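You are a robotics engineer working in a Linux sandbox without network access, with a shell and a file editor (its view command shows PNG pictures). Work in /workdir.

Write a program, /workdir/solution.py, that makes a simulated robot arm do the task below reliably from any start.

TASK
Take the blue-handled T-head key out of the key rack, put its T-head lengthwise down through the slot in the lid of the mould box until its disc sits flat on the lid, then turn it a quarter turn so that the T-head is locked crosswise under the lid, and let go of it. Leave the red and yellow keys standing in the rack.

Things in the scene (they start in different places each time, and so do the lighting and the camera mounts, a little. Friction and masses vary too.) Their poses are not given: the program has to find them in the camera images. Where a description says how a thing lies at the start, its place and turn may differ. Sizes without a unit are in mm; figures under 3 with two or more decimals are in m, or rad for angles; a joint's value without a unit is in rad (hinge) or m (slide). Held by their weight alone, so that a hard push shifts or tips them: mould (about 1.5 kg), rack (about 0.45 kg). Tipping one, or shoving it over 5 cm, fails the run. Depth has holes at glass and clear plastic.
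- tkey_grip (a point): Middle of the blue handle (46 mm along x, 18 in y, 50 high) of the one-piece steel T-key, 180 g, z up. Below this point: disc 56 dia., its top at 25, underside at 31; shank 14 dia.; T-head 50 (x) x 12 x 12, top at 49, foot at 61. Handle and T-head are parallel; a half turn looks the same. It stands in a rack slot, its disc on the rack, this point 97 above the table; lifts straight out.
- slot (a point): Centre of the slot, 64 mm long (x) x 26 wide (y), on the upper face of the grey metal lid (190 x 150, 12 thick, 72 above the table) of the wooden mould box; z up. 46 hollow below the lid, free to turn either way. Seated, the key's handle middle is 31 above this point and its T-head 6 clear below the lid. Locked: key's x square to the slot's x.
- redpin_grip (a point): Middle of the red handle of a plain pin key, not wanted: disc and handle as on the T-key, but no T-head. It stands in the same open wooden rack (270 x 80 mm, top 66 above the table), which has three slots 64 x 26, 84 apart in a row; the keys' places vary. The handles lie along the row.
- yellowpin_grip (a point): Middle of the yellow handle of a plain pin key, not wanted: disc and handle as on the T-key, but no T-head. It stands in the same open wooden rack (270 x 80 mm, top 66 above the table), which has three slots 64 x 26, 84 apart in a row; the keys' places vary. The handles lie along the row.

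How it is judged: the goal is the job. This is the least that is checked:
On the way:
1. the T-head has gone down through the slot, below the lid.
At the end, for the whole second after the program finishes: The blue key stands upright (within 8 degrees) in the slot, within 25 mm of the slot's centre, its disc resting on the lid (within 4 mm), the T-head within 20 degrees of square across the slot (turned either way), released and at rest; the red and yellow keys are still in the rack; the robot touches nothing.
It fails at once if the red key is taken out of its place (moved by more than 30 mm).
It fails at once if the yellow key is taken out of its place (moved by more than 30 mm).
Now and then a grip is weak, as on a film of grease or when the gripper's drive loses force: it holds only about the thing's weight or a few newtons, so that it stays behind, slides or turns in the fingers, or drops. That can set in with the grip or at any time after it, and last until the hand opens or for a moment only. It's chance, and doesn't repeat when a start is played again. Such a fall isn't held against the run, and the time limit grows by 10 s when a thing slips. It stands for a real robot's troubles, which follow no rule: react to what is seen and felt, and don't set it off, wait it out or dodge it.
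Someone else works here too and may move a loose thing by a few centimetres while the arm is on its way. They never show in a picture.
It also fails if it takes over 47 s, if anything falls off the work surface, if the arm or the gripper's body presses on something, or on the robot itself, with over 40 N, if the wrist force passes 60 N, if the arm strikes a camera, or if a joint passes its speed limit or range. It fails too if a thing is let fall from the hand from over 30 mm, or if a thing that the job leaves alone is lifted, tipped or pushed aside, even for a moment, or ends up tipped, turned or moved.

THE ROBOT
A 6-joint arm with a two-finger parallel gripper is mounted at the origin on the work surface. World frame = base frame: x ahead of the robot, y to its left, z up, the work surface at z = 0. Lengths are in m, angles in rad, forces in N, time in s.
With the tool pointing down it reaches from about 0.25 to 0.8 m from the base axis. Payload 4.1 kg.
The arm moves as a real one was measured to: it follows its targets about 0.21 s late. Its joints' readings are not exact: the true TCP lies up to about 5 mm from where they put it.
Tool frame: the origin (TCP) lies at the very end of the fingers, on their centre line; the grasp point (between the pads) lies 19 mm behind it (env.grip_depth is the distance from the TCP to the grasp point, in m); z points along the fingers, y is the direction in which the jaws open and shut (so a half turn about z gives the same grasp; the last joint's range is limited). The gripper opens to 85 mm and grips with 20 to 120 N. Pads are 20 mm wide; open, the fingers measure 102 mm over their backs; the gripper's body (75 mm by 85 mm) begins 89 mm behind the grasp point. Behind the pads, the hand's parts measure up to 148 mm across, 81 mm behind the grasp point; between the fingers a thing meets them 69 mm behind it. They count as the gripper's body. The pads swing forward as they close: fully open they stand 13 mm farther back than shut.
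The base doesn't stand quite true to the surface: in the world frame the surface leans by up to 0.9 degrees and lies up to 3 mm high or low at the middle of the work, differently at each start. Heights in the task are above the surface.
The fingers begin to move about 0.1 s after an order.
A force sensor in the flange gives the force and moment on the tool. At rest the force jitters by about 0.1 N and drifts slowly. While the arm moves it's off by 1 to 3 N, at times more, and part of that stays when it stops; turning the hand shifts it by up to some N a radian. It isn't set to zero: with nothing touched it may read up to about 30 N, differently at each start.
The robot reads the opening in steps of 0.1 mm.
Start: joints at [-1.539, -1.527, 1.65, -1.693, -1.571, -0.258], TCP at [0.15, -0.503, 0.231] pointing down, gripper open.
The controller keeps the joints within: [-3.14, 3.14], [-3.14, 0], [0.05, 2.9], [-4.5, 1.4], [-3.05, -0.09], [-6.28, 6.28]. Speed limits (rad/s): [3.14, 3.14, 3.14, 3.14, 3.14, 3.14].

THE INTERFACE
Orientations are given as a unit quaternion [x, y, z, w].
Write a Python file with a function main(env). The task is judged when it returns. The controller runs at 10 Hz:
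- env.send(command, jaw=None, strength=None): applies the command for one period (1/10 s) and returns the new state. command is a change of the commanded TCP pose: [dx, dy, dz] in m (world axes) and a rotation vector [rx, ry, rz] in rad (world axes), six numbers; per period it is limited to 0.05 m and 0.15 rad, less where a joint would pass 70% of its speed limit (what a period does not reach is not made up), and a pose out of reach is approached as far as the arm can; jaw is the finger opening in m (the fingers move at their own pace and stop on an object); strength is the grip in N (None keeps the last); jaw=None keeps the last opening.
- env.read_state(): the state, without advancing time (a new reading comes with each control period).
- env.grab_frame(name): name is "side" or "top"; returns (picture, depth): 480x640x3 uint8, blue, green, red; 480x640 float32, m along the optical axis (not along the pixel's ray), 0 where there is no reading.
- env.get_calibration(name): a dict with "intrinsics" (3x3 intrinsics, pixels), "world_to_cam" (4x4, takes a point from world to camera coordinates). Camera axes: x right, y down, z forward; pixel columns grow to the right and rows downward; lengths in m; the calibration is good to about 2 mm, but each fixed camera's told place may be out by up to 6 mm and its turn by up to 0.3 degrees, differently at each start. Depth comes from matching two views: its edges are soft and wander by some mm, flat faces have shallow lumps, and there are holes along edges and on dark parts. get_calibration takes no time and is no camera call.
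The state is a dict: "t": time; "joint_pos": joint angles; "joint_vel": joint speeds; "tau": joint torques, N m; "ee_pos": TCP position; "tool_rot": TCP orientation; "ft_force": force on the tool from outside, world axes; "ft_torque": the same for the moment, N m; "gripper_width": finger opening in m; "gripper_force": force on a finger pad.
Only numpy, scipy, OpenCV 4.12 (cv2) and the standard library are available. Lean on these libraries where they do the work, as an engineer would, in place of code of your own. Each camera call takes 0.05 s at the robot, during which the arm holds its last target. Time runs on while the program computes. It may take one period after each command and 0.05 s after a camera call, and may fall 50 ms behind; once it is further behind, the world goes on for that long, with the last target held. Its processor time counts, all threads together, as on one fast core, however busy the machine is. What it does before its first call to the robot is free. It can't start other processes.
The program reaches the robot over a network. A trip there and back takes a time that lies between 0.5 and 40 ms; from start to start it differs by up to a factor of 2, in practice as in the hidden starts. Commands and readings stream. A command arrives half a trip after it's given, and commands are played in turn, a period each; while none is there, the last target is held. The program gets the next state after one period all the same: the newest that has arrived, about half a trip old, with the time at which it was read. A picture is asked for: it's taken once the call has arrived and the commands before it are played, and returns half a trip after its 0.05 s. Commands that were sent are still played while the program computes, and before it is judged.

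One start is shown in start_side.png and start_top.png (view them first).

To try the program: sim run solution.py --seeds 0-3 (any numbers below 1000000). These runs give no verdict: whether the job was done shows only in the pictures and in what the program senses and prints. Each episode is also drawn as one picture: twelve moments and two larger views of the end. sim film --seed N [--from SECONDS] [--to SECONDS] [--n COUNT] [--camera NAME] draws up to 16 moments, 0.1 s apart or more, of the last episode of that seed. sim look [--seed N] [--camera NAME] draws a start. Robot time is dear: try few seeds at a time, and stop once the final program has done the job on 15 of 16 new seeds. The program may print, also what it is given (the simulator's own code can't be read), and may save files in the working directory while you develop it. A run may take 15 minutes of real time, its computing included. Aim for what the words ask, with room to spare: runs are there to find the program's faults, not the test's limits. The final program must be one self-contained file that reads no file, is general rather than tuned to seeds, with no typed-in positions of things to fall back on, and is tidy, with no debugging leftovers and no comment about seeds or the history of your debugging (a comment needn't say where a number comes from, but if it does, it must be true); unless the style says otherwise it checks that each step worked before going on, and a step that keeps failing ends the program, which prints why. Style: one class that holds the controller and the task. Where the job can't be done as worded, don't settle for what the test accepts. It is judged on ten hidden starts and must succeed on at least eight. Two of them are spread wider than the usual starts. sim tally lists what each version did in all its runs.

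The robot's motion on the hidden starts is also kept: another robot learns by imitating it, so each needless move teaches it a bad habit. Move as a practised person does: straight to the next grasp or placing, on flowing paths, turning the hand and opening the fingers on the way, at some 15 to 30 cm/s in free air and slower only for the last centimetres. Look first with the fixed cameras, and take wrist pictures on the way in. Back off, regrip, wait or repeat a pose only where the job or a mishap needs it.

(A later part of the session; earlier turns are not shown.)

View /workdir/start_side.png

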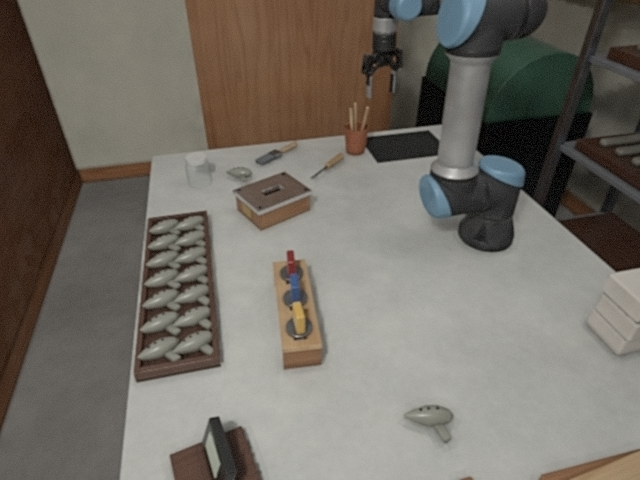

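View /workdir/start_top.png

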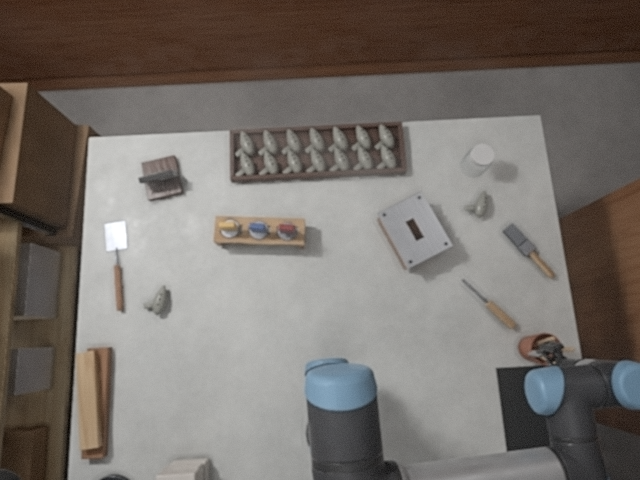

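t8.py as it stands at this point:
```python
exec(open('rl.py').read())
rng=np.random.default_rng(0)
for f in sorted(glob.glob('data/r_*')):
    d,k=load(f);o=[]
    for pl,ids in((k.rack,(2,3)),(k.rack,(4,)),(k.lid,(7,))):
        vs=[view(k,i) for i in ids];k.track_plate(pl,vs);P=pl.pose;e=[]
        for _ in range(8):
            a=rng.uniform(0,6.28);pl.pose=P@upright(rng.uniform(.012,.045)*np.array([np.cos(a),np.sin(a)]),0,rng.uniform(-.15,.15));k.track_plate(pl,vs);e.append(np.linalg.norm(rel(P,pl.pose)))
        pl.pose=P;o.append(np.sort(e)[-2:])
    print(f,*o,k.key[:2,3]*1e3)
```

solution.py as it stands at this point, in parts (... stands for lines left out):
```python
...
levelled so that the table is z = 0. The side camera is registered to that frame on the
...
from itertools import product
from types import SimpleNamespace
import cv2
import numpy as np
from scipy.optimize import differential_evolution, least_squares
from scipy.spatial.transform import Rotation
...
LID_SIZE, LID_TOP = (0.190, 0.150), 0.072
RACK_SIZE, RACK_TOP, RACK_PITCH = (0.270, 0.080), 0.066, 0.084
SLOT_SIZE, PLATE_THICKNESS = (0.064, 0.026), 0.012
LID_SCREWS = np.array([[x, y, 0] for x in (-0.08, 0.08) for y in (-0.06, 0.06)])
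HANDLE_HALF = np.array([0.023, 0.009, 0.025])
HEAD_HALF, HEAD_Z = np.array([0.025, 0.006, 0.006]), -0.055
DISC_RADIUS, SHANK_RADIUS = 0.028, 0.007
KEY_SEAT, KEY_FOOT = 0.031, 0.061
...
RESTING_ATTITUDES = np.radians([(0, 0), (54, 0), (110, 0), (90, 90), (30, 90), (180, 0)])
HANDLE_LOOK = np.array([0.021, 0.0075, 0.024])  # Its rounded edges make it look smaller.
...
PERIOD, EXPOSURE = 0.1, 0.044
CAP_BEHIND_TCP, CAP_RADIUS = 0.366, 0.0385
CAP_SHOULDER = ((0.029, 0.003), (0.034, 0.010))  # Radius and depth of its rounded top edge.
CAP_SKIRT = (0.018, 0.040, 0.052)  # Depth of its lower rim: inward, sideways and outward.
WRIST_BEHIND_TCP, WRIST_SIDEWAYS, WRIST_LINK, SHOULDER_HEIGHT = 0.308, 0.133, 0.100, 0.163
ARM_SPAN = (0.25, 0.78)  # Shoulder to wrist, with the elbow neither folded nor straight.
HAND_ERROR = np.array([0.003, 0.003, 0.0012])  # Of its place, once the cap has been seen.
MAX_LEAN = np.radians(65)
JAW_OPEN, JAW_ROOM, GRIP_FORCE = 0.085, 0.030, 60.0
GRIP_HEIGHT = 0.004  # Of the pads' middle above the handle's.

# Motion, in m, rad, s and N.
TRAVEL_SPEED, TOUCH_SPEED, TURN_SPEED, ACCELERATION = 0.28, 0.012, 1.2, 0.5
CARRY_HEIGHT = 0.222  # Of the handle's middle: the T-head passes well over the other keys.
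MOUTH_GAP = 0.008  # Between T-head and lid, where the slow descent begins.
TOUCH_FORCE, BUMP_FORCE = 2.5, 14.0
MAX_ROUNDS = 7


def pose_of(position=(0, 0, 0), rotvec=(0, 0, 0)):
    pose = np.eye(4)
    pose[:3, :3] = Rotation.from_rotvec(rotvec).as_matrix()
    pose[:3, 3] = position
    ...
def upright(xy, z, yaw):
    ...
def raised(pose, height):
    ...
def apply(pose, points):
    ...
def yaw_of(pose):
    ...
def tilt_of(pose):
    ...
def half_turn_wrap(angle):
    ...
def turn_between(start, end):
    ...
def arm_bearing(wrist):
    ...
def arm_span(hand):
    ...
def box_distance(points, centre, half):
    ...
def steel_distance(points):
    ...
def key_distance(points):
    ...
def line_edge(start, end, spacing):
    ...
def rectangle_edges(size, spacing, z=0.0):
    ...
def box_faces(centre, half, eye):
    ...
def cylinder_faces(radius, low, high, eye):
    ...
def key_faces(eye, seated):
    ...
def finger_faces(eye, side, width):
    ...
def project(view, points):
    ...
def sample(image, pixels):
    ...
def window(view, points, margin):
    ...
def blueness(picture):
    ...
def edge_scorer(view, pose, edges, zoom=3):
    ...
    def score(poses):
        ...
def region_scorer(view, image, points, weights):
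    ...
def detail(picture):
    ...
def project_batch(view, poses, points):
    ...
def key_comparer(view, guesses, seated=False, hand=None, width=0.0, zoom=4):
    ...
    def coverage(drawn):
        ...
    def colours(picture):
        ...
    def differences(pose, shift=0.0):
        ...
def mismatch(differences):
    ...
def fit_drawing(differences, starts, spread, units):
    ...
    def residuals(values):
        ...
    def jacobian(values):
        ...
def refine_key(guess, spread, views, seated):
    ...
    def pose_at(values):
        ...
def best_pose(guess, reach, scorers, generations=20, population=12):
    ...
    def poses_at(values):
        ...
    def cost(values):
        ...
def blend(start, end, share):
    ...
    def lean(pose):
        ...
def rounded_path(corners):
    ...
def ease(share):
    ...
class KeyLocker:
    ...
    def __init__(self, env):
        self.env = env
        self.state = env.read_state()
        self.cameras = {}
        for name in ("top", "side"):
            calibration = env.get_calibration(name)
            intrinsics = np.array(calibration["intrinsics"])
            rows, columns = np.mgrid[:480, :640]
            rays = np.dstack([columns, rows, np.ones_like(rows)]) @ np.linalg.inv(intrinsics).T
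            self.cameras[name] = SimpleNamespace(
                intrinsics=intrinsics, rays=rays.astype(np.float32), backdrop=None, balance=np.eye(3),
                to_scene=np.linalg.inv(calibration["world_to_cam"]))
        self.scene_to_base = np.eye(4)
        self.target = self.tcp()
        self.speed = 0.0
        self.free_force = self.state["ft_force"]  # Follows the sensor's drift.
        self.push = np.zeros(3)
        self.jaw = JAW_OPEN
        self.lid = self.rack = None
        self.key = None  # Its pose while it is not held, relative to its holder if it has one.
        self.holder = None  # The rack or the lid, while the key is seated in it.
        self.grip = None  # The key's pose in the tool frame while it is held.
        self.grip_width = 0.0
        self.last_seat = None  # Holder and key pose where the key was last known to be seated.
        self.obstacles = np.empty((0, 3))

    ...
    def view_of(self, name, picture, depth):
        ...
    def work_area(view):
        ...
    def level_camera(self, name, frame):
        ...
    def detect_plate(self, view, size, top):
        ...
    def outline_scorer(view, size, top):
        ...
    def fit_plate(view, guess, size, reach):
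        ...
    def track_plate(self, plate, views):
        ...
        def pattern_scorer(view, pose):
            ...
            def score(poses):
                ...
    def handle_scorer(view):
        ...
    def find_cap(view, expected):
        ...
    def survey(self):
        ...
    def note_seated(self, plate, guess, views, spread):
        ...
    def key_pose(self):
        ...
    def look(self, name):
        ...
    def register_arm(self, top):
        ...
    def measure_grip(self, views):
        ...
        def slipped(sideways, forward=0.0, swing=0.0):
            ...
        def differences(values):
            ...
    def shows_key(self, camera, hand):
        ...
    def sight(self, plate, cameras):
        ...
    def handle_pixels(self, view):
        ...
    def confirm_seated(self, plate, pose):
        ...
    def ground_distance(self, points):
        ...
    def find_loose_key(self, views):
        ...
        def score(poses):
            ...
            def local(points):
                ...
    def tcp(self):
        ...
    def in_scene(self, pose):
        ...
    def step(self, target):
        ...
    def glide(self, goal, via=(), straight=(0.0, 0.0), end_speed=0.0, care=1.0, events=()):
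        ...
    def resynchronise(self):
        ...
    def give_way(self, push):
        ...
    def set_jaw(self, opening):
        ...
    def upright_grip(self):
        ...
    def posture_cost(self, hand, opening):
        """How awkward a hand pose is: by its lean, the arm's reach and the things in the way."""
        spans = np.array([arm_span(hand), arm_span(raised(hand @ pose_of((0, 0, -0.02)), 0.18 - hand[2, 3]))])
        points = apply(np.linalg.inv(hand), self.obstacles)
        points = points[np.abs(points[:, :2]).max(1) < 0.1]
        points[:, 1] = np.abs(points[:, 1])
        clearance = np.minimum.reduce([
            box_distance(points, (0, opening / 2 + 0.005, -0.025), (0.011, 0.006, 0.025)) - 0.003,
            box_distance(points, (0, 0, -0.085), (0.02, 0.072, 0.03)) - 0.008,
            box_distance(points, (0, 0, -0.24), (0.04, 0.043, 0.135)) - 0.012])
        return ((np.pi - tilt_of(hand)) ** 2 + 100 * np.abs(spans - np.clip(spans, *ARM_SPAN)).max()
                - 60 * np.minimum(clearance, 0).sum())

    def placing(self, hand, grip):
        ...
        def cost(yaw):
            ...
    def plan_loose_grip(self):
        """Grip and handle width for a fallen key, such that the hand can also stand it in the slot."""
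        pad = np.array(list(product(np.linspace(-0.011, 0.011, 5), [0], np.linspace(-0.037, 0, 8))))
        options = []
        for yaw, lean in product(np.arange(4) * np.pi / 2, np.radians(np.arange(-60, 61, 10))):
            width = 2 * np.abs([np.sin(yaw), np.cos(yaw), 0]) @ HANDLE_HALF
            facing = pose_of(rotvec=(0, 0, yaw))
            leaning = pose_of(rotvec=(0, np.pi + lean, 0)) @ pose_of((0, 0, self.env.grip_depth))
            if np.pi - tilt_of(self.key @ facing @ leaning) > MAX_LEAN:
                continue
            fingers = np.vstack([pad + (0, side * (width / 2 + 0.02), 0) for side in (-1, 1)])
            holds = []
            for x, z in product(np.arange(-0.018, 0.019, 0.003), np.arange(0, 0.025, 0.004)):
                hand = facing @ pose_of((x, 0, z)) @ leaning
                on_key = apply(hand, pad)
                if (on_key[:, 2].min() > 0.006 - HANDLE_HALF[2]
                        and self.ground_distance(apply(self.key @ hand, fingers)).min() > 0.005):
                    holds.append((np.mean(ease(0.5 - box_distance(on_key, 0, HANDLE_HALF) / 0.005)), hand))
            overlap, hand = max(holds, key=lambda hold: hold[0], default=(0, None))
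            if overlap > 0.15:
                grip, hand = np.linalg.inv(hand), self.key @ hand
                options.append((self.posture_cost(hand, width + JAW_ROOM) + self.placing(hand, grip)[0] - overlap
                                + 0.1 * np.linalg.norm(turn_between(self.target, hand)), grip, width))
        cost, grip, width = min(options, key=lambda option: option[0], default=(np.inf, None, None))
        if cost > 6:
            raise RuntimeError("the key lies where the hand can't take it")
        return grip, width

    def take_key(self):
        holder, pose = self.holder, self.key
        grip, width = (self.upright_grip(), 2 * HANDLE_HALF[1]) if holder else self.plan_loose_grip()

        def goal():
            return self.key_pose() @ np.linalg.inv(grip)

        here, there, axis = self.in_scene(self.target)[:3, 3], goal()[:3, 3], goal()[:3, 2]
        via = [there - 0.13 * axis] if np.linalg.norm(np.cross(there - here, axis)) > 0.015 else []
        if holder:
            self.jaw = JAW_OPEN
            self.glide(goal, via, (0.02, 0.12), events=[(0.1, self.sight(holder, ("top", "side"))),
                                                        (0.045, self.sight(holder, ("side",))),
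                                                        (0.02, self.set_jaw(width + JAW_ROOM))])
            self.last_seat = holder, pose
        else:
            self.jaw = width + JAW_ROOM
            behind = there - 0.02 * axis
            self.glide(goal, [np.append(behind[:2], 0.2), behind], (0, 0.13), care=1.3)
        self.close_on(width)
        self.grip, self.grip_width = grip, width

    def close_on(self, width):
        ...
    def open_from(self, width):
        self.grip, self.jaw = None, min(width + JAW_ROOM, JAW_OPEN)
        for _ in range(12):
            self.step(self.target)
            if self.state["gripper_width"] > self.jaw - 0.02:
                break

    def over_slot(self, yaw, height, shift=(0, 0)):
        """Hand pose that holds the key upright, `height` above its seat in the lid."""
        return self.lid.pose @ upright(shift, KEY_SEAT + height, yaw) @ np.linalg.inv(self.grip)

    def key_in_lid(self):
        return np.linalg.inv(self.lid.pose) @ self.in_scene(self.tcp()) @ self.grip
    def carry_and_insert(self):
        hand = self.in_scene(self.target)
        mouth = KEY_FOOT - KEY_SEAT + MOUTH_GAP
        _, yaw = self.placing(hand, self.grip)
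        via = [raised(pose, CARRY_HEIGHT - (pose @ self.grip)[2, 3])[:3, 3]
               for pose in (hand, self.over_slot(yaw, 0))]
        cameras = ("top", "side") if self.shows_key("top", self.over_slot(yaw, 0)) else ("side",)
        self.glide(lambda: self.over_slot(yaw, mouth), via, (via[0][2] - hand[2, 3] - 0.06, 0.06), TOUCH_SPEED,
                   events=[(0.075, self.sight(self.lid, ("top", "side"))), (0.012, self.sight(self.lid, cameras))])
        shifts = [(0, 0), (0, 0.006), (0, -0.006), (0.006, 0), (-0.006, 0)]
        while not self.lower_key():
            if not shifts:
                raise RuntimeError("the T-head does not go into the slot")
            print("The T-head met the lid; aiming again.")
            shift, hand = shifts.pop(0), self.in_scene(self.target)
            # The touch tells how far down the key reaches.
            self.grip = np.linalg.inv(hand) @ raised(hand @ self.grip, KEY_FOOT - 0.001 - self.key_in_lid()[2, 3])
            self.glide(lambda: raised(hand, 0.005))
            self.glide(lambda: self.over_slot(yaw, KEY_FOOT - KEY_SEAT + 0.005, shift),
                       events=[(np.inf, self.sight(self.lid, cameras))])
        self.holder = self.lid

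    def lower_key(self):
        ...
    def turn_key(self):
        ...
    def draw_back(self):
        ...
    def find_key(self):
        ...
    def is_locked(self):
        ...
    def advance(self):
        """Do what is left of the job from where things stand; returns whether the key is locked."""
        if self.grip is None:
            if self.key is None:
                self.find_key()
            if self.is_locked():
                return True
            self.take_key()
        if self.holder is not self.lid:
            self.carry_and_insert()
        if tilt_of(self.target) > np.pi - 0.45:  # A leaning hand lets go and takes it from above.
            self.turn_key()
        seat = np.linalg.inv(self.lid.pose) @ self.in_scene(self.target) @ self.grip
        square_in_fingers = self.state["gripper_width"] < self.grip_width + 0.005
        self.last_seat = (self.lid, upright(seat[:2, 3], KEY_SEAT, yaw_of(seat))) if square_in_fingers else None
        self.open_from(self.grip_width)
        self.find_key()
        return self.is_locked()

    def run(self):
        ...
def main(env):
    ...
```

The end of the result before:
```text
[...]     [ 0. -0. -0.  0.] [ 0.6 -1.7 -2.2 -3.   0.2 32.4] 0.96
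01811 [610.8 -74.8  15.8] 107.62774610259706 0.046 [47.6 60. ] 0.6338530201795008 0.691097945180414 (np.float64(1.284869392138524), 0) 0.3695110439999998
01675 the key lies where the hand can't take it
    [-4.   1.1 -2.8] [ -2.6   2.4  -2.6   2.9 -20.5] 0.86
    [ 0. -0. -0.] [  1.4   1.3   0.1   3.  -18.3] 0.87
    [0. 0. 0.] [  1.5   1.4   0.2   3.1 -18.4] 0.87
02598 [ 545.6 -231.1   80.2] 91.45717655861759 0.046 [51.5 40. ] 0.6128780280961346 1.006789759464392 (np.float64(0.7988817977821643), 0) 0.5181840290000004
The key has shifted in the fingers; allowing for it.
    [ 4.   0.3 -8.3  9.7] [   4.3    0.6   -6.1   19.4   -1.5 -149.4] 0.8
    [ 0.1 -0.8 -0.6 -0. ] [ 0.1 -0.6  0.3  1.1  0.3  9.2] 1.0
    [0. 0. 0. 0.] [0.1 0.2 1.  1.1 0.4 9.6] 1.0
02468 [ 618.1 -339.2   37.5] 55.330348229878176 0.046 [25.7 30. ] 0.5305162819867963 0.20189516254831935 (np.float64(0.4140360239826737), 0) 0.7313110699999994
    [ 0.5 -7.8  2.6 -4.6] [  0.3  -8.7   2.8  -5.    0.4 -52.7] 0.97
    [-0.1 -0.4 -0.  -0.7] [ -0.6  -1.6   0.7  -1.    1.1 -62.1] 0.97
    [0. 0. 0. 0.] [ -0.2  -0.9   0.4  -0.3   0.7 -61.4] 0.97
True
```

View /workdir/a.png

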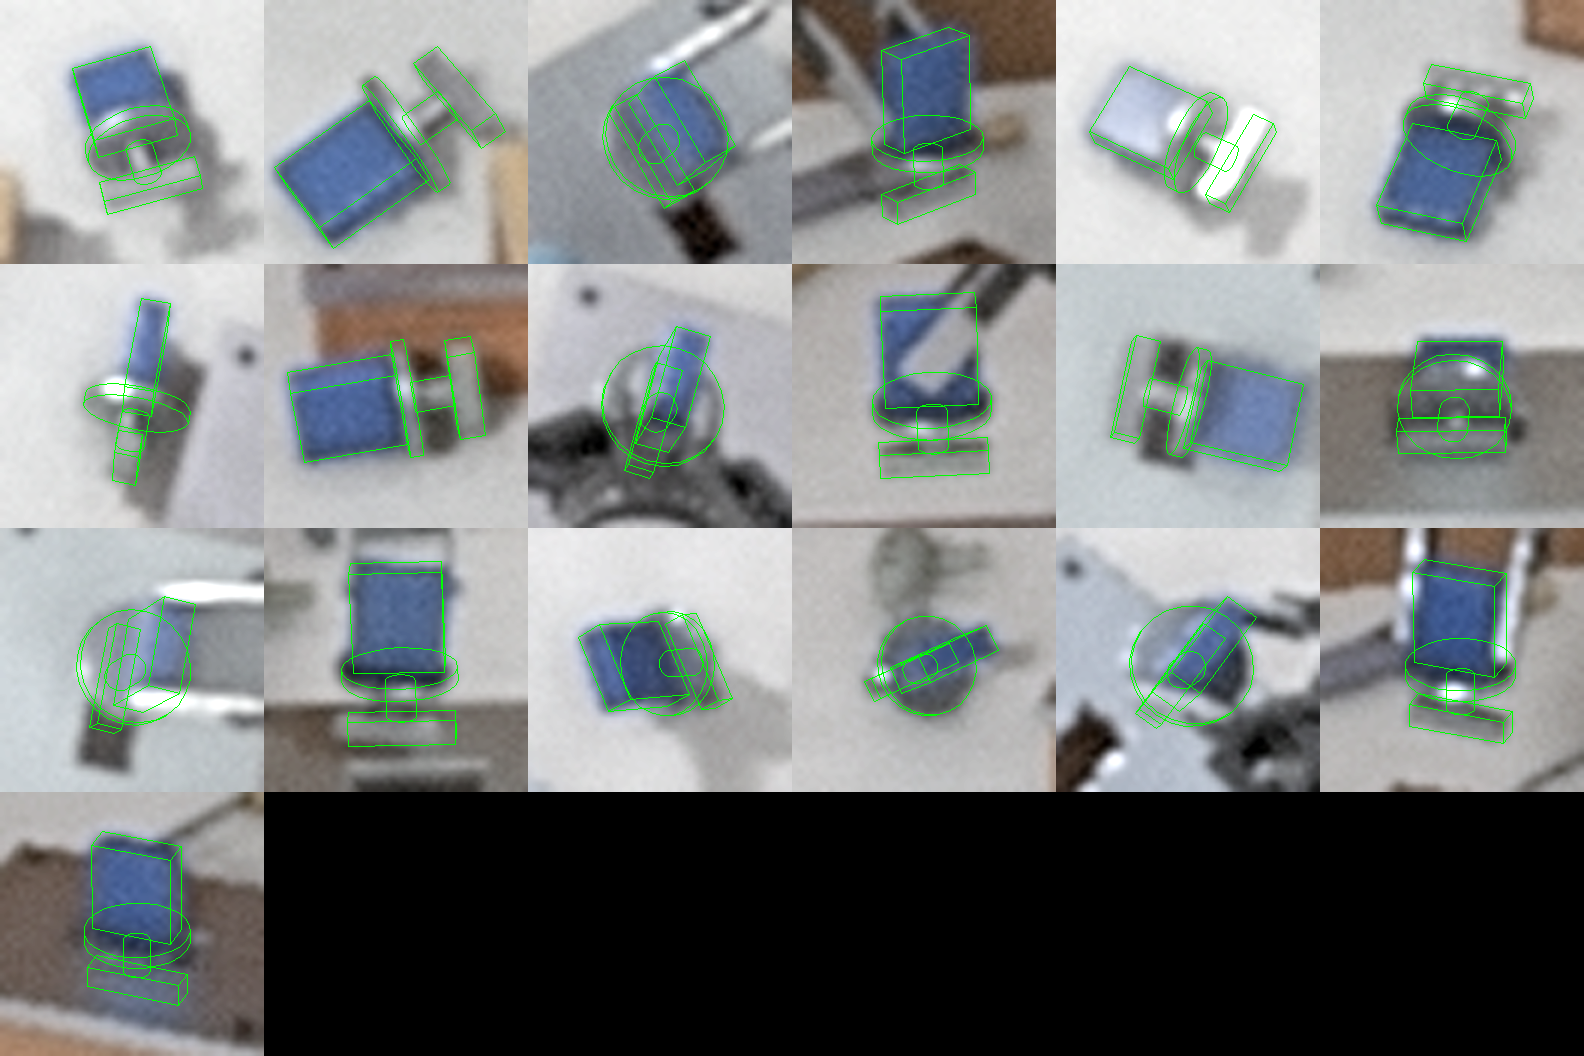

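```bash
cd /workdir; python3 - <<'E'
exec(open('ed.py').read())
rep("np.arange(-60, 61, 10)","np.arange(-110, 111, 10)")
rep("side * (width / 2 + 0.02), 0)","side * (width / 2 + 0.006), 0)")
rep('''        return ((np.pi - tilt_of(hand)) ** 2 + 100''','''        lean = np.pi - tilt_of(hand)
        return (lean ** 2 + 10 * (lean > MAX_LEAN) + 100''')
rep('''                options.append((self.posture_cost(hand, width + JAW_ROOM) + self.placing(hand, grip)[0] - overlap
''','''                options.append((self.posture_cost(hand, width + JAW_ROOM) - overlap
                                + min(self.placing(hand, grip)[0], LAY_DOWN_COST)
''')
rep("such that the hand can also stand it in the slot","if possible such that it can go straight to the slot")
rep("if cost > 6:","if cost > 2.5 * LAY_DOWN_COST:")
rep("MAX_ROUNDS = 7","LAY_DOWN_COST = 3.5  # Of laying a fallen key down to grip it anew, on the scale of posture_cost.\nMAX_ROUNDS = 8")
rep('''    def over_slot''','''    def touch_down(self, depth):
        """Lower the hand slowly until it feels support, by `depth` at most."""
        self.speed = 0.0
        for _ in range(round(depth / (PERIOD * TOUCH_SPEED))):
            self.step(raised(self.target, -PERIOD * TOUCH_SPEED))
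            if self.push[2] > TOUCH_FORCE:
                self.give_way(self.push * (0, 0, 1))
                return

    def watch_lift(self):
        """Generator, for use as an event: puts the key back if the grip weakens as it leaves its place."""
        start, weak = self.target[2, 3], 0
        while self.state["ee_pos"][2] < start + 0.02:
            weak = weak + 1 if self.state["gripper_force"] < GRIP_FORCE / 2 else 0
            if weak > 1:
                self.step(raised(self.target, (self.state["ee_pos"][2] - self.target[2, 3]) / 2))
                self.touch_down(self.target[2, 3] - start)
                self.grip = None
                raise RuntimeError("the grip weakened as the key was lifted")
            yield

    def lay_down(self):
        """Lay a fallen key on free table, with its handle toward where a leaning hand has room."""
        hand = self.in_scene(self.target)
        key = hand @ self.grip
        body = np.vstack([face for eye in np.eye(3) for face, _ in key_faces(eye, False) + key_faces(-eye, False)])
        height = key[2, 3] - apply(key, body)[:, 2].min() + 0.012
        things = np.vstack([self.obstacles[:, :2], (0, 0)])
        spots = [radius * np.array([np.cos(bearing), np.sin(bearing)])
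                 for radius, bearing in product(np.arange(0.33, 0.6, 0.04), np.arange(-0.8, 0.81, 0.1))]
        spot = max(spots, key=lambda spot: min(np.linalg.norm(things - spot, axis=1).min(), 0.12)
                   - 0.05 * np.linalg.norm(spot - key[:2, 3]))
        heading = np.arctan2(key[1, 2], key[0, 2])
        leaning = pose_of(rotvec=(0, np.pi + 0.9, 0))
        turn = min(np.arange(-2.8, 2.9, 0.2), key=lambda turn: 0.1 * abs(turn) + max(
            self.posture_cost(upright(spot, 0.015, heading + turn + error) @ leaning, JAW_OPEN)
            for error in (-0.4, 0, 0.4)))
        there = upright(spot, height, turn) @ pose_of(-key[:3, 3]) @ hand
        self.glide(lambda: there, [np.append(pose[:2, 3], 0.18) for pose in (hand, there)], (0.1, 0.08),
                   TOUCH_SPEED, events=[(np.inf, self.watch_lift())])
        self.touch_down(0.022)
        self.open_from(self.grip_width)
        self.key = None

    def over_slot''')
rep('''events=[(0.075, self.sight(self.lid, ("top", "side"))), (0.012,''','''events=[(np.inf, self.watch_lift()), (0.075, self.sight(self.lid, ("top", "side"))),
                           (0.012,''')
rep('''        while self.state["ee_pos"][2] < start + 0.02:
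''','''        for _ in range(8):
            if self.state["ee_pos"][2] > start + 0.02:
                return
''')
rep('''        start, weak = self.target[2, 3], 0
''','''        start, weak = self.grip_level, 0
''')
rep("self.grip, self.grip_width = grip, width","self.grip, self.grip_width, self.grip_level = grip, width, self.target[2, 3]")
rep("        self.grip_width = 0.0\n","        self.grip_width = self.grip_level = 0.0  # Of the handle, and of the TCP when it closed.\n")
rep('''        if self.holder is not self.lid:
            self.carry_and_insert()
        if tilt_of(self.target) > np.pi - 0.45:  # A leaning hand lets go and takes it from above.
''','''        if self.holder is None and self.placing(self.target, self.grip)[0] > LAY_DOWN_COST:
            self.lay_down()
            return False
        if self.holder is not self.lid:
            self.carry_and_insert()
        if tilt_of(self.target) > np.pi - 0.45:  # A leaning hand lets go and takes it from above.
''')
save()
E
cat > drop2.txt <<'E'
    def lay_down(s):
        s.p('lay down');super().lay_down();s.p('laid')
E
(cat solution.py; sed -e '/#EXTRA/r drop.txt' -e '/#EXTRA/r drop2.txt' rec.txt) > dev.py; sim run dev.py --seeds 14-21 | grep -v "cap \[.\?0\. "
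```

```text
seed 14: ran (54.28 s, 3.62 s of it while the program computed)
  peaks (forces smoothed over 0.04 s; joint_speed as a share of its limit): {'wrist_N': 31.09, 'joint_speed': 0.37}
  printed:
    3.67 cap [ 4.5 -2.7 -2.9]
    5.21 drop at 0.11
    Going on after a setback: the grip weakened as the key was lifted.
    8.27 seated (0.27, 0.08) True [-1.6 -2.5 31.   0.   0.   0. ]
    8.32 cap [-1.6 -2.9  2.1]
    Going on after a setback: the key slipped out of the fingers.
    12.02 seated (0.27, 0.08) False False
    13.69 loose (array([501.6, -16.5,  23.6]), np.float64(97.0), array([ 1. , -0. , -0.1]))
    13.69 plan 0.018 [-11.4   0.   -8.1] [47.2 50. ] [-0.   0.7 -0.7] 0.6779244511060352 (np.float64(0.9576176637032624), 0)
    21.23 grip 2 [ 4.9  4.8  5.1 -0.5] [ 5.2  5.2  5.7 -0.9  0.5 14.1] 1.0
    22.04 grip 2 [ 0.2  0.   0.8 -1. ] [-0.1 -0.   0.9 -1.3 -0.5 13.1] 0.98
    23.23 lower False [ 0.3 -0.1 63.6]
    The T-head met the lid; aiming again.
    23.74 grip 2 [4.  7.5 4.8 2.9] [4.7 7.6 5.1 2.9 1.2 8.1] 0.99
    Going on after a setback: the hand met something.
    25.41 grip 2 [-0.4  0.3  0.2  0.2] [-0.4  0.1  0.1  0.2  0.   0.4] 1.0
    26.23 grip 2 [0. 0. 0. 0.] [ 1.8  1.1  1.8 -0.7  2.5 43.8] 0.97
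    26.78 lower False [-0.  -0.2 70.8]
    The T-head met the lid; aiming again.
    27.30 grip 2 [ 0.9 -4.9 -1.1  2.5] [ 1.2 -3.2 -0.9  7.3 -4.5 14.3] 0.95
    28.86 lower False [-0.3 -0.4 57.8]
    The T-head met the lid; aiming again.
    29.39 grip 2 [0.4 1.9 0.6 1.5] [ 0.4  1.8  0.6  1.6 -0.   1.4] 0.99
    30.53 lower False [ 0.1  6.5 61.7]
    The T-head met the lid; aiming again.
    31.06 grip 2 [ 0.3 -0.3 -0.1  0.8] [ 0.3 -0.3 -0.1  0.8  0.   0. ] 1.0
    31.94 lower False [-0.1 -6.  63.8]
    The T-head met the lid; aiming again.
    32.47 grip 2 [0.7 1.  0.4 1.3] [ 0.7  1.   0.4  6.6 -4.5 -0. ] 0.97
    34.37 lower False [ 6.1  1.3 46.5]
    The T-head met the lid; aiming again.
    34.90 grip 2 [-1.1  2.9  0.3 -5.2] [-1.1  2.9  0.3 -5.2  0.   0. ] 0.99
    36.28 lower False [-5.2  1.  57.8]
    Going on after a setback: the T-head does not go into the slot.
    37.20 moved (0.19, 0.15) [-13.1  -3.4   0.5]
    37.30 grip 2 [-0.2  0.7  0.3  0.2] [-0.2  0.7  0.3  0.2  0.   0. ] 1.0
    38.02 grip 2 [-0.5 -0.6  0.1 -0.7] [-0.4 -0.6  0.5 -1.2  0.5 14.2] 1.0
    38.62 lower False [-0.4 -0.4 70.9]
    The T-head met the lid; aiming again.
    39.14 grip 2 [3.7 5.5 3.7 3.8] [ 3.2  5.4  3.6  8.5 -4.5 24.4] 0.94
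    39.99 lower False [ 0.7  0.5 66.9]
    The T-head met the lid; aiming again.
    40.51 grip 2 [2.2 1.8 2.5 5.3] [ 1.5  1.3  1.9  9.8 -6.  18.2] 0.92
    41.45 lower False [-0.1  5.9 66.1]
    The T-head met the lid; aiming again.
    41.98 grip 2 [-0.1  0.   0.   0.1] [-1.6 -0.5 -1.1  5.2 -6.9  6.5] 0.93
    43.17 lower False [-0.1 -6.  60.5]
    The T-head met the lid; aiming again.
    43.70 grip 2 [1.8 1.2 2.  5.1] [ -2.3   0.2  -1.5   9.6 -11.9   9.6] 0.84
    44.70 lower False [ 5.8 -0.1 65.9]
    The T-head met the lid; aiming again.
    45.23 grip 2 [ 0.5 -3.9 -0.1  1.5] [ -2.3  -3.2  -3.8   9.1 -12.7  18.7] 0.83
    46.60 lower False [-6.3 -0.6 60.9]
    Going on after a setback: the T-head does not go into the slot.
    The key has shifted in the fingers; allowing for it.
    47.53 grip 2 [1.6 8.  3.5 4.8] [ -3.6   6.3  -1.6   8.4 -13.7  -3.6] 0.77
    48.47 grip 2 [ 0.1 -0.2  0.1 -0.1] [ 0.1 -0.2  0.1 -0.1  0.   0. ] 1.0
    Going on after a setback: the hand met something.
    49.77 grip 2 [0.1 0.6 0.2 0.2] [-0.   1.4  0.4  0.2 -0.4  4.4] 0.99
    50.50 grip 2 [ 0. -0.  0. -0.] [ 0. -0.  0. -0. -0. -0.] 1.0
    Going on after a setback: the hand met something.
    51.79 grip 2 [ 0.  0. -0. -0.] [-0.6  0.3 -0.4 -0.3 -1.2  7.1] 0.99
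    52.52 grip 2 [ 0.2 -0.2  0.3 -0.1] [-0.7 -0.8  0.3 -1.  -1.6  8.2] 0.99
    Giving up: the hand met something.
    data/r_0.00211.pkl
seed 15: ran (12.99 s, 2.21 s of it while the program computed)
  peaks (forces smoothed over 0.04 s; joint_speed as a share of its limit): {'wrist_N': 8.64, 'joint_speed': 0.52}
  printed:
    3.18 cap [ 2.8 -3.6 -1.1]
    4.72 drop at 0.13
    Going on after a setback: the key slipped out of the fingers.
    6.78 seated (0.27, 0.08) False False
    8.21 loose (array([ 542.4, -161.7,   16. ]), np.float64(113.0), array([ 0. ,  0.9, -0.4]))
    Going on after a setback: the key lies where the hand can't take it.
    9.23 loose (array([ 542.3, -161.8,   16.2]), np.float64(113.0), array([ 0. ,  0.9, -0.4]))
    Going on after a setback: the key lies where the hand can't take it.
    10.17 loose (array([ 541.5, -162.2,   16.7]), np.float64(113.0), array([ 0. ,  0.9, -0.4]))
    Going on after a setback: the key lies where the hand can't take it.
    11.09 loose (array([ 542.1, -161.5,   16.6]), np.float64(113.0), array([ 0. ,  0.9, -0.4]))
    Giving up: the key lies where the hand can't take it.
    data/r_0.01811.pkl
seed 16: ran (29.63 s, 1.19 s of it while the program computed)
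  peaks (forces smoothed over 0.04 s; joint_speed as a share of its limit): {'wrist_N': 26.0, 'joint_speed': 0.53}; upsets: ['mould was moved 20 mm at 1.8 s']
  printed:
    3.68 cap [ 0.9  1.9 -3.4]
    5.32 drop at 0.47
    Going on after a setback: the key slipped out of the fingers.
    7.79 seated (0.27, 0.08) False False
    9.32 moved (0.19, 0.15) [-20.3  -0.1   0. ]
    9.32 loose (array([498.4, -27.3,  37.5]), np.float64(56.0), array([0.1, 0.8, 0.6]))
    9.32 plan 0.046 [ -0.   -9.4 -12.3] [25.8 30. ] [ 0.  -0.4 -0.9] 0.20341588207214317 (np.float64(0.37905959446149207), 0)
    15.93 grip 1 [-3.4  2.6  1.6] [ -3.4   2.1   1.5  -0.7 -45.6] 0.96
    16.67 grip 2 [ 0.  -1.6 -0.6 -4.5] [ -0.2  -2.9   0.7  -5.3   1.3 -51.1] 0.96
    20.02 lower True [-0.6 -1.1 30.4]
    21.19 seated (0.19, 0.15) True [-0.4 -3.3 31.   0.   0.  -0. ]
    Going on after a setback: the key is not yet locked.
    28.26 seated (0.19, 0.15) True [ -0.4  -7.2  31.    0.    0.  -90. ]
    The blue key is locked in the lid.
    data/r_0.01675.pkl
seed 17: ran (49.91 s, 2.04 s of it while the program computed)
  peaks (forces smoothed over 0.04 s; joint_speed as a share of its limit): {'wrist_N': 12.74, 'joint_speed': 0.46}
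  printed:
    3.09 cap [ 6.2 -6.2 -5.3]
    4.62 drop at 0.76
    6.78 cap [-2.3 -4.4  1.3]
    The key has shifted in the fingers; allowing for it.
    7.04 grip 1 [-1.3 -8.4  0.8] [-2.2 -9.3  1.  42.3  0.2] 0.32
    Going on after a setback: the key slipped out of the fingers.
    7.71 seated (0.27, 0.08) False False
    9.73 loose (array([ 540.7, -268.3,   83.3]), np.float64(123.0), array([ 0. ,  0.8, -0.6]))
    9.73 plan 0.046 [-0.  -1.3 10.6] [63.5 60. ] [ 0.1  0.9 -0.4] 1.2279287102676517 (np.float64(1.4070065201344435), 0)
    Going on after a setback: the fingers did not close on the handle.
    19.22 loose (array([ 539.8, -267.2,   82.6]), np.float64(120.0), array([-0.3,  0.8, -0.5]))
    19.22 plan 0.046 [-0.  -1.3  2.6] [62. 60.] [ 0.3  0.8 -0.5] 1.1711050093371387 (np.float64(1.3718862706382227), 0)
    Going on after a setback: the fingers did not close on the handle.
    27.49 loose (array([ 541.3, -247.9,   87.4]), np.float64(113.0), array([-0. ,  0.9, -0.4]))
    27.49 plan 0.046 [-0.  -4.3 -9.4] [52.8 60. ] [ 0.7  0.5 -0.6] 0.8507355652597934 (np.float64(1.3677414763517166), 0)
    35.27 grip 2 [ 2.4 -8.3 -4.7 -7.9] [  1.7 -12.9  -3.9  -6.6   4.1 -10.8] 0.96
    36.79 grip 2 [-0.1 -0.1 -0.1  1. ] [-0.1 -0.1 -0.1  1.1 -0.   0.5] 1.0
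    39.88 lower True [ 0.  -0.  31.3]
    41.13 seated (0.19, 0.15) True [-0.8 -2.7 31.   0.   0.  -0. ]
    Going on after a setback: the key is not yet locked.
    48.50 seated (0.19, 0.15) True [ 1.7  1.4 31.   0.   0.  90. ]
    The blue key is locked in the lid.
    data/r_0.02598.pkl
seed 18: ran (25.52 s, 1.09 s of it while the program computed)
  peaks (forces smoothed over 0.04 s; joint_speed as a share of its limit): {'wrist_N': 13.19, 'joint_speed': 0.38}; upsets: ['mould was moved 35 mm at 7.6 s']
  printed:
    3.65 cap [ 1.5 -4.   2.6]
    5.18 drop at 0.81
    7.65 cap [-2.4 -4.3  1.9]
    7.82 moved (0.19, 0.15) [-16.2 -30.8  -0.3]
    Going on after a setback: the key slipped out of the fingers.
    8.38 seated (0.27, 0.08) False False
    10.12 loose (array([ 621.1, -370.6,   38.8]), np.float64(56.0), array([-0. ,  0.8,  0.6]))
    10.12 plan 0.046 [ -0.   -6.4 -13.7] [35.9 20. ] [ 0.6 -0.1 -0.8] 0.3931115850894927 (np.float64(0.2739322040588644), 3.141592653589793)
    17.61 grip 1 [-2.9  4.8 -0.5] [-2.9  5.1 -0.8  0.8 -2.9] 0.99
    18.18 grip 1 [1.1 0.2 0.9] [  0.5   2.7   0.1   5.  -44.9] 0.98
    21.18 lower True [ 0.1  0.4 31.5]
    24.14 seated (0.19, 0.15) True [ 3.8 -5.  31.   0.   0.  90. ]
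    The blue key is locked in the lid.
    data/r_0.02468.pkl
seed 19: ran (41.99 s, 1.52 s of it while the program computed)
  peaks (forces smoothed over 0.04 s; joint_speed as a share of its limit): {'wrist_N': 32.38, 'joint_speed': 0.46}
  printed:
    3.35 cap [-2.3 -4.7 -0.2]
    4.88 drop at 0.31
    Going on after a setback: the key slipped out of the fingers.
    7.05 seated (0.27, 0.08) False False
    9.18 loose (array([682.5,  34.3,  16.3]), np.float64(113.0), array([ 0.1,  0.9, -0.4]))
    9.18 plan 0.046 [-0.  -5.7  6.4] [  5.9 110. ] [-0.1  0.  -1. ] 0.010544386048953688 (np.float64(55.20407617991057), 0)
    13.75 lay down
    18.15 laid
    Going on after a setback: the key is not yet locked.
    20.88 loose (array([453.7,  -3.8,  15.4]), np.float64(110.0), array([-0. ,  0.9, -0.3]))
    20.88 plan 0.046 [-0.  -4.3 -9.4] [50.4 60. ] [ 0.  -0.8 -0.6] 0.774306980012774 (np.float64(1.2955764308328692), 0)
    28.22 grip 2 [2.1 1.4 2.4 1. ] [ 2.4  2.1  2.1  0.6 -1.1 42.3] 0.95
    29.11 grip 2 [ 1.  -1.2  0.3  0.5] [ 1.  -1.4 -0.2 -0.2 -0.1 20.6] 0.98
    31.99 lower True [-0.7  0.6 33. ]
    33.26 seated (0.19, 0.15) True [ 0.2  0.7 31.   0.   0.  -0. ]
    Going on after a setback: the key is not yet locked.
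    40.62 seated (0.19, 0.15) True [-0.8 -1.4 31.   0.   0.  90. ]
    The blue key is locked in the lid.
    data/r_0.02393.pkl
seed 20: ran (30.77 s, 1.11 s of it while the program computed)
  peaks (forces smoothed over 0.04 s; joint_speed as a share of its limit): {'wrist_N': 13.15, 'joint_speed': 0.53}; upsets: ['mould was moved 26 mm at 1.8 s']
  printed:
    3.48 cap [ 1.3  1.5 -4.1]
    5.12 drop at 0.32
    Going on after a setback: the key slipped out of the fingers.
    7.38 seated (0.27, 0.08) False False
    8.89 moved (0.19, 0.15) [-21.   15.8  -0.3]
    8.89 loose (array([510.1,  67.3,  16.5]), np.float64(113.0), array([-0.1,  0.9, -0.4]))
    8.89 plan 0.046 [-0.  -1.3 -9.4] [53.4 60. ] [ 0.5 -0.6 -0.6] 0.8685876279149858 (np.float64(1.2962850201929037), 3.141592653589793)
    16.88 grip 2 [ 5.1 -3.7 -0.5  1.6] [  5.1  -3.8  -1.4   1.7   0.2 -56.9] 0.97
    17.77 grip 2 [-0.  -1.6 -0.9 -0.9] [ -0.1   0.   -3.4  -1.2  -2.7 -69. ] 0.96
    20.81 lower True [-0.4  0.3 31.5]
    22.07 seated (0.19, 0.15) True [  -0.3    2.    31.    -0.    -0.  -180. ]
    Going on after a setback: the key is not yet locked.
    29.43 seated (0.19, 0.15) True [ 0.4  8.1 31.   0.   0.  90. ]
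    The blue key is locked in the lid.
    data/r_0.07003.pkl
seed 21: ran (14.11 s, 2.22 s of it while the program computed)
  peaks (forces smoothed over 0.04 s; joint_speed as a share of its limit): {'wrist_N': 8.21, 'joint_speed': 0.48}
  printed:
    3.24 cap [ 3.  -3.2 -0.1]
    4.78 drop at 0.45
    Going on after a setback: the key slipped out of the fingers.
    7.34 seated (0.27, 0.08) False False
    8.97 loose (array([ 619.9, -107.9,   16.1]), np.float64(113.0), array([-0. ,  0.9, -0.4]))
    Going on after a setback: the key lies where the hand can't take it.
    10.10 loose (array([ 619.6, -108. ,   16.2]), np.float64(113.0), array([ 0. ,  0.9, -0.4]))
    Going on after a setback: the key lies where the hand can't take it.
    11.17 loose (array([ 619.8, -108.1,   15.8]), np.float64(113.0), array([-0. ,  0.9, -0.4]))
    Going on after a setback: the key lies where the hand can't take it.
    12.18 loose (array([ 619.7, -108. ,   16. ]), np.float64(113.0), array([-0. ,  0.9, -0.4]))
    Giving up: the key lies where the hand can't take it.
    data/r_0.09114.pkl
seed 14 drawn, picture: /workdir/pics/film_43_14.png
seed 15 drawn, picture: /workdir/pics/film_43_15.png
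seed 16 drawn, picture: /workdir/pics/film_43_16.png
seed 17 drawn, picture: /workdir/pics/film_43_17.png
seed 18 drawn, picture: /workdir/pics/film_43_18.png
seed 19 drawn, picture: /workdir/pics/film_43_19.png
seed 20 drawn, picture: /workdir/pics/film_43_20.png
seed 21 drawn, picture: /workdir/pics/film_43_21.png
8 run
```

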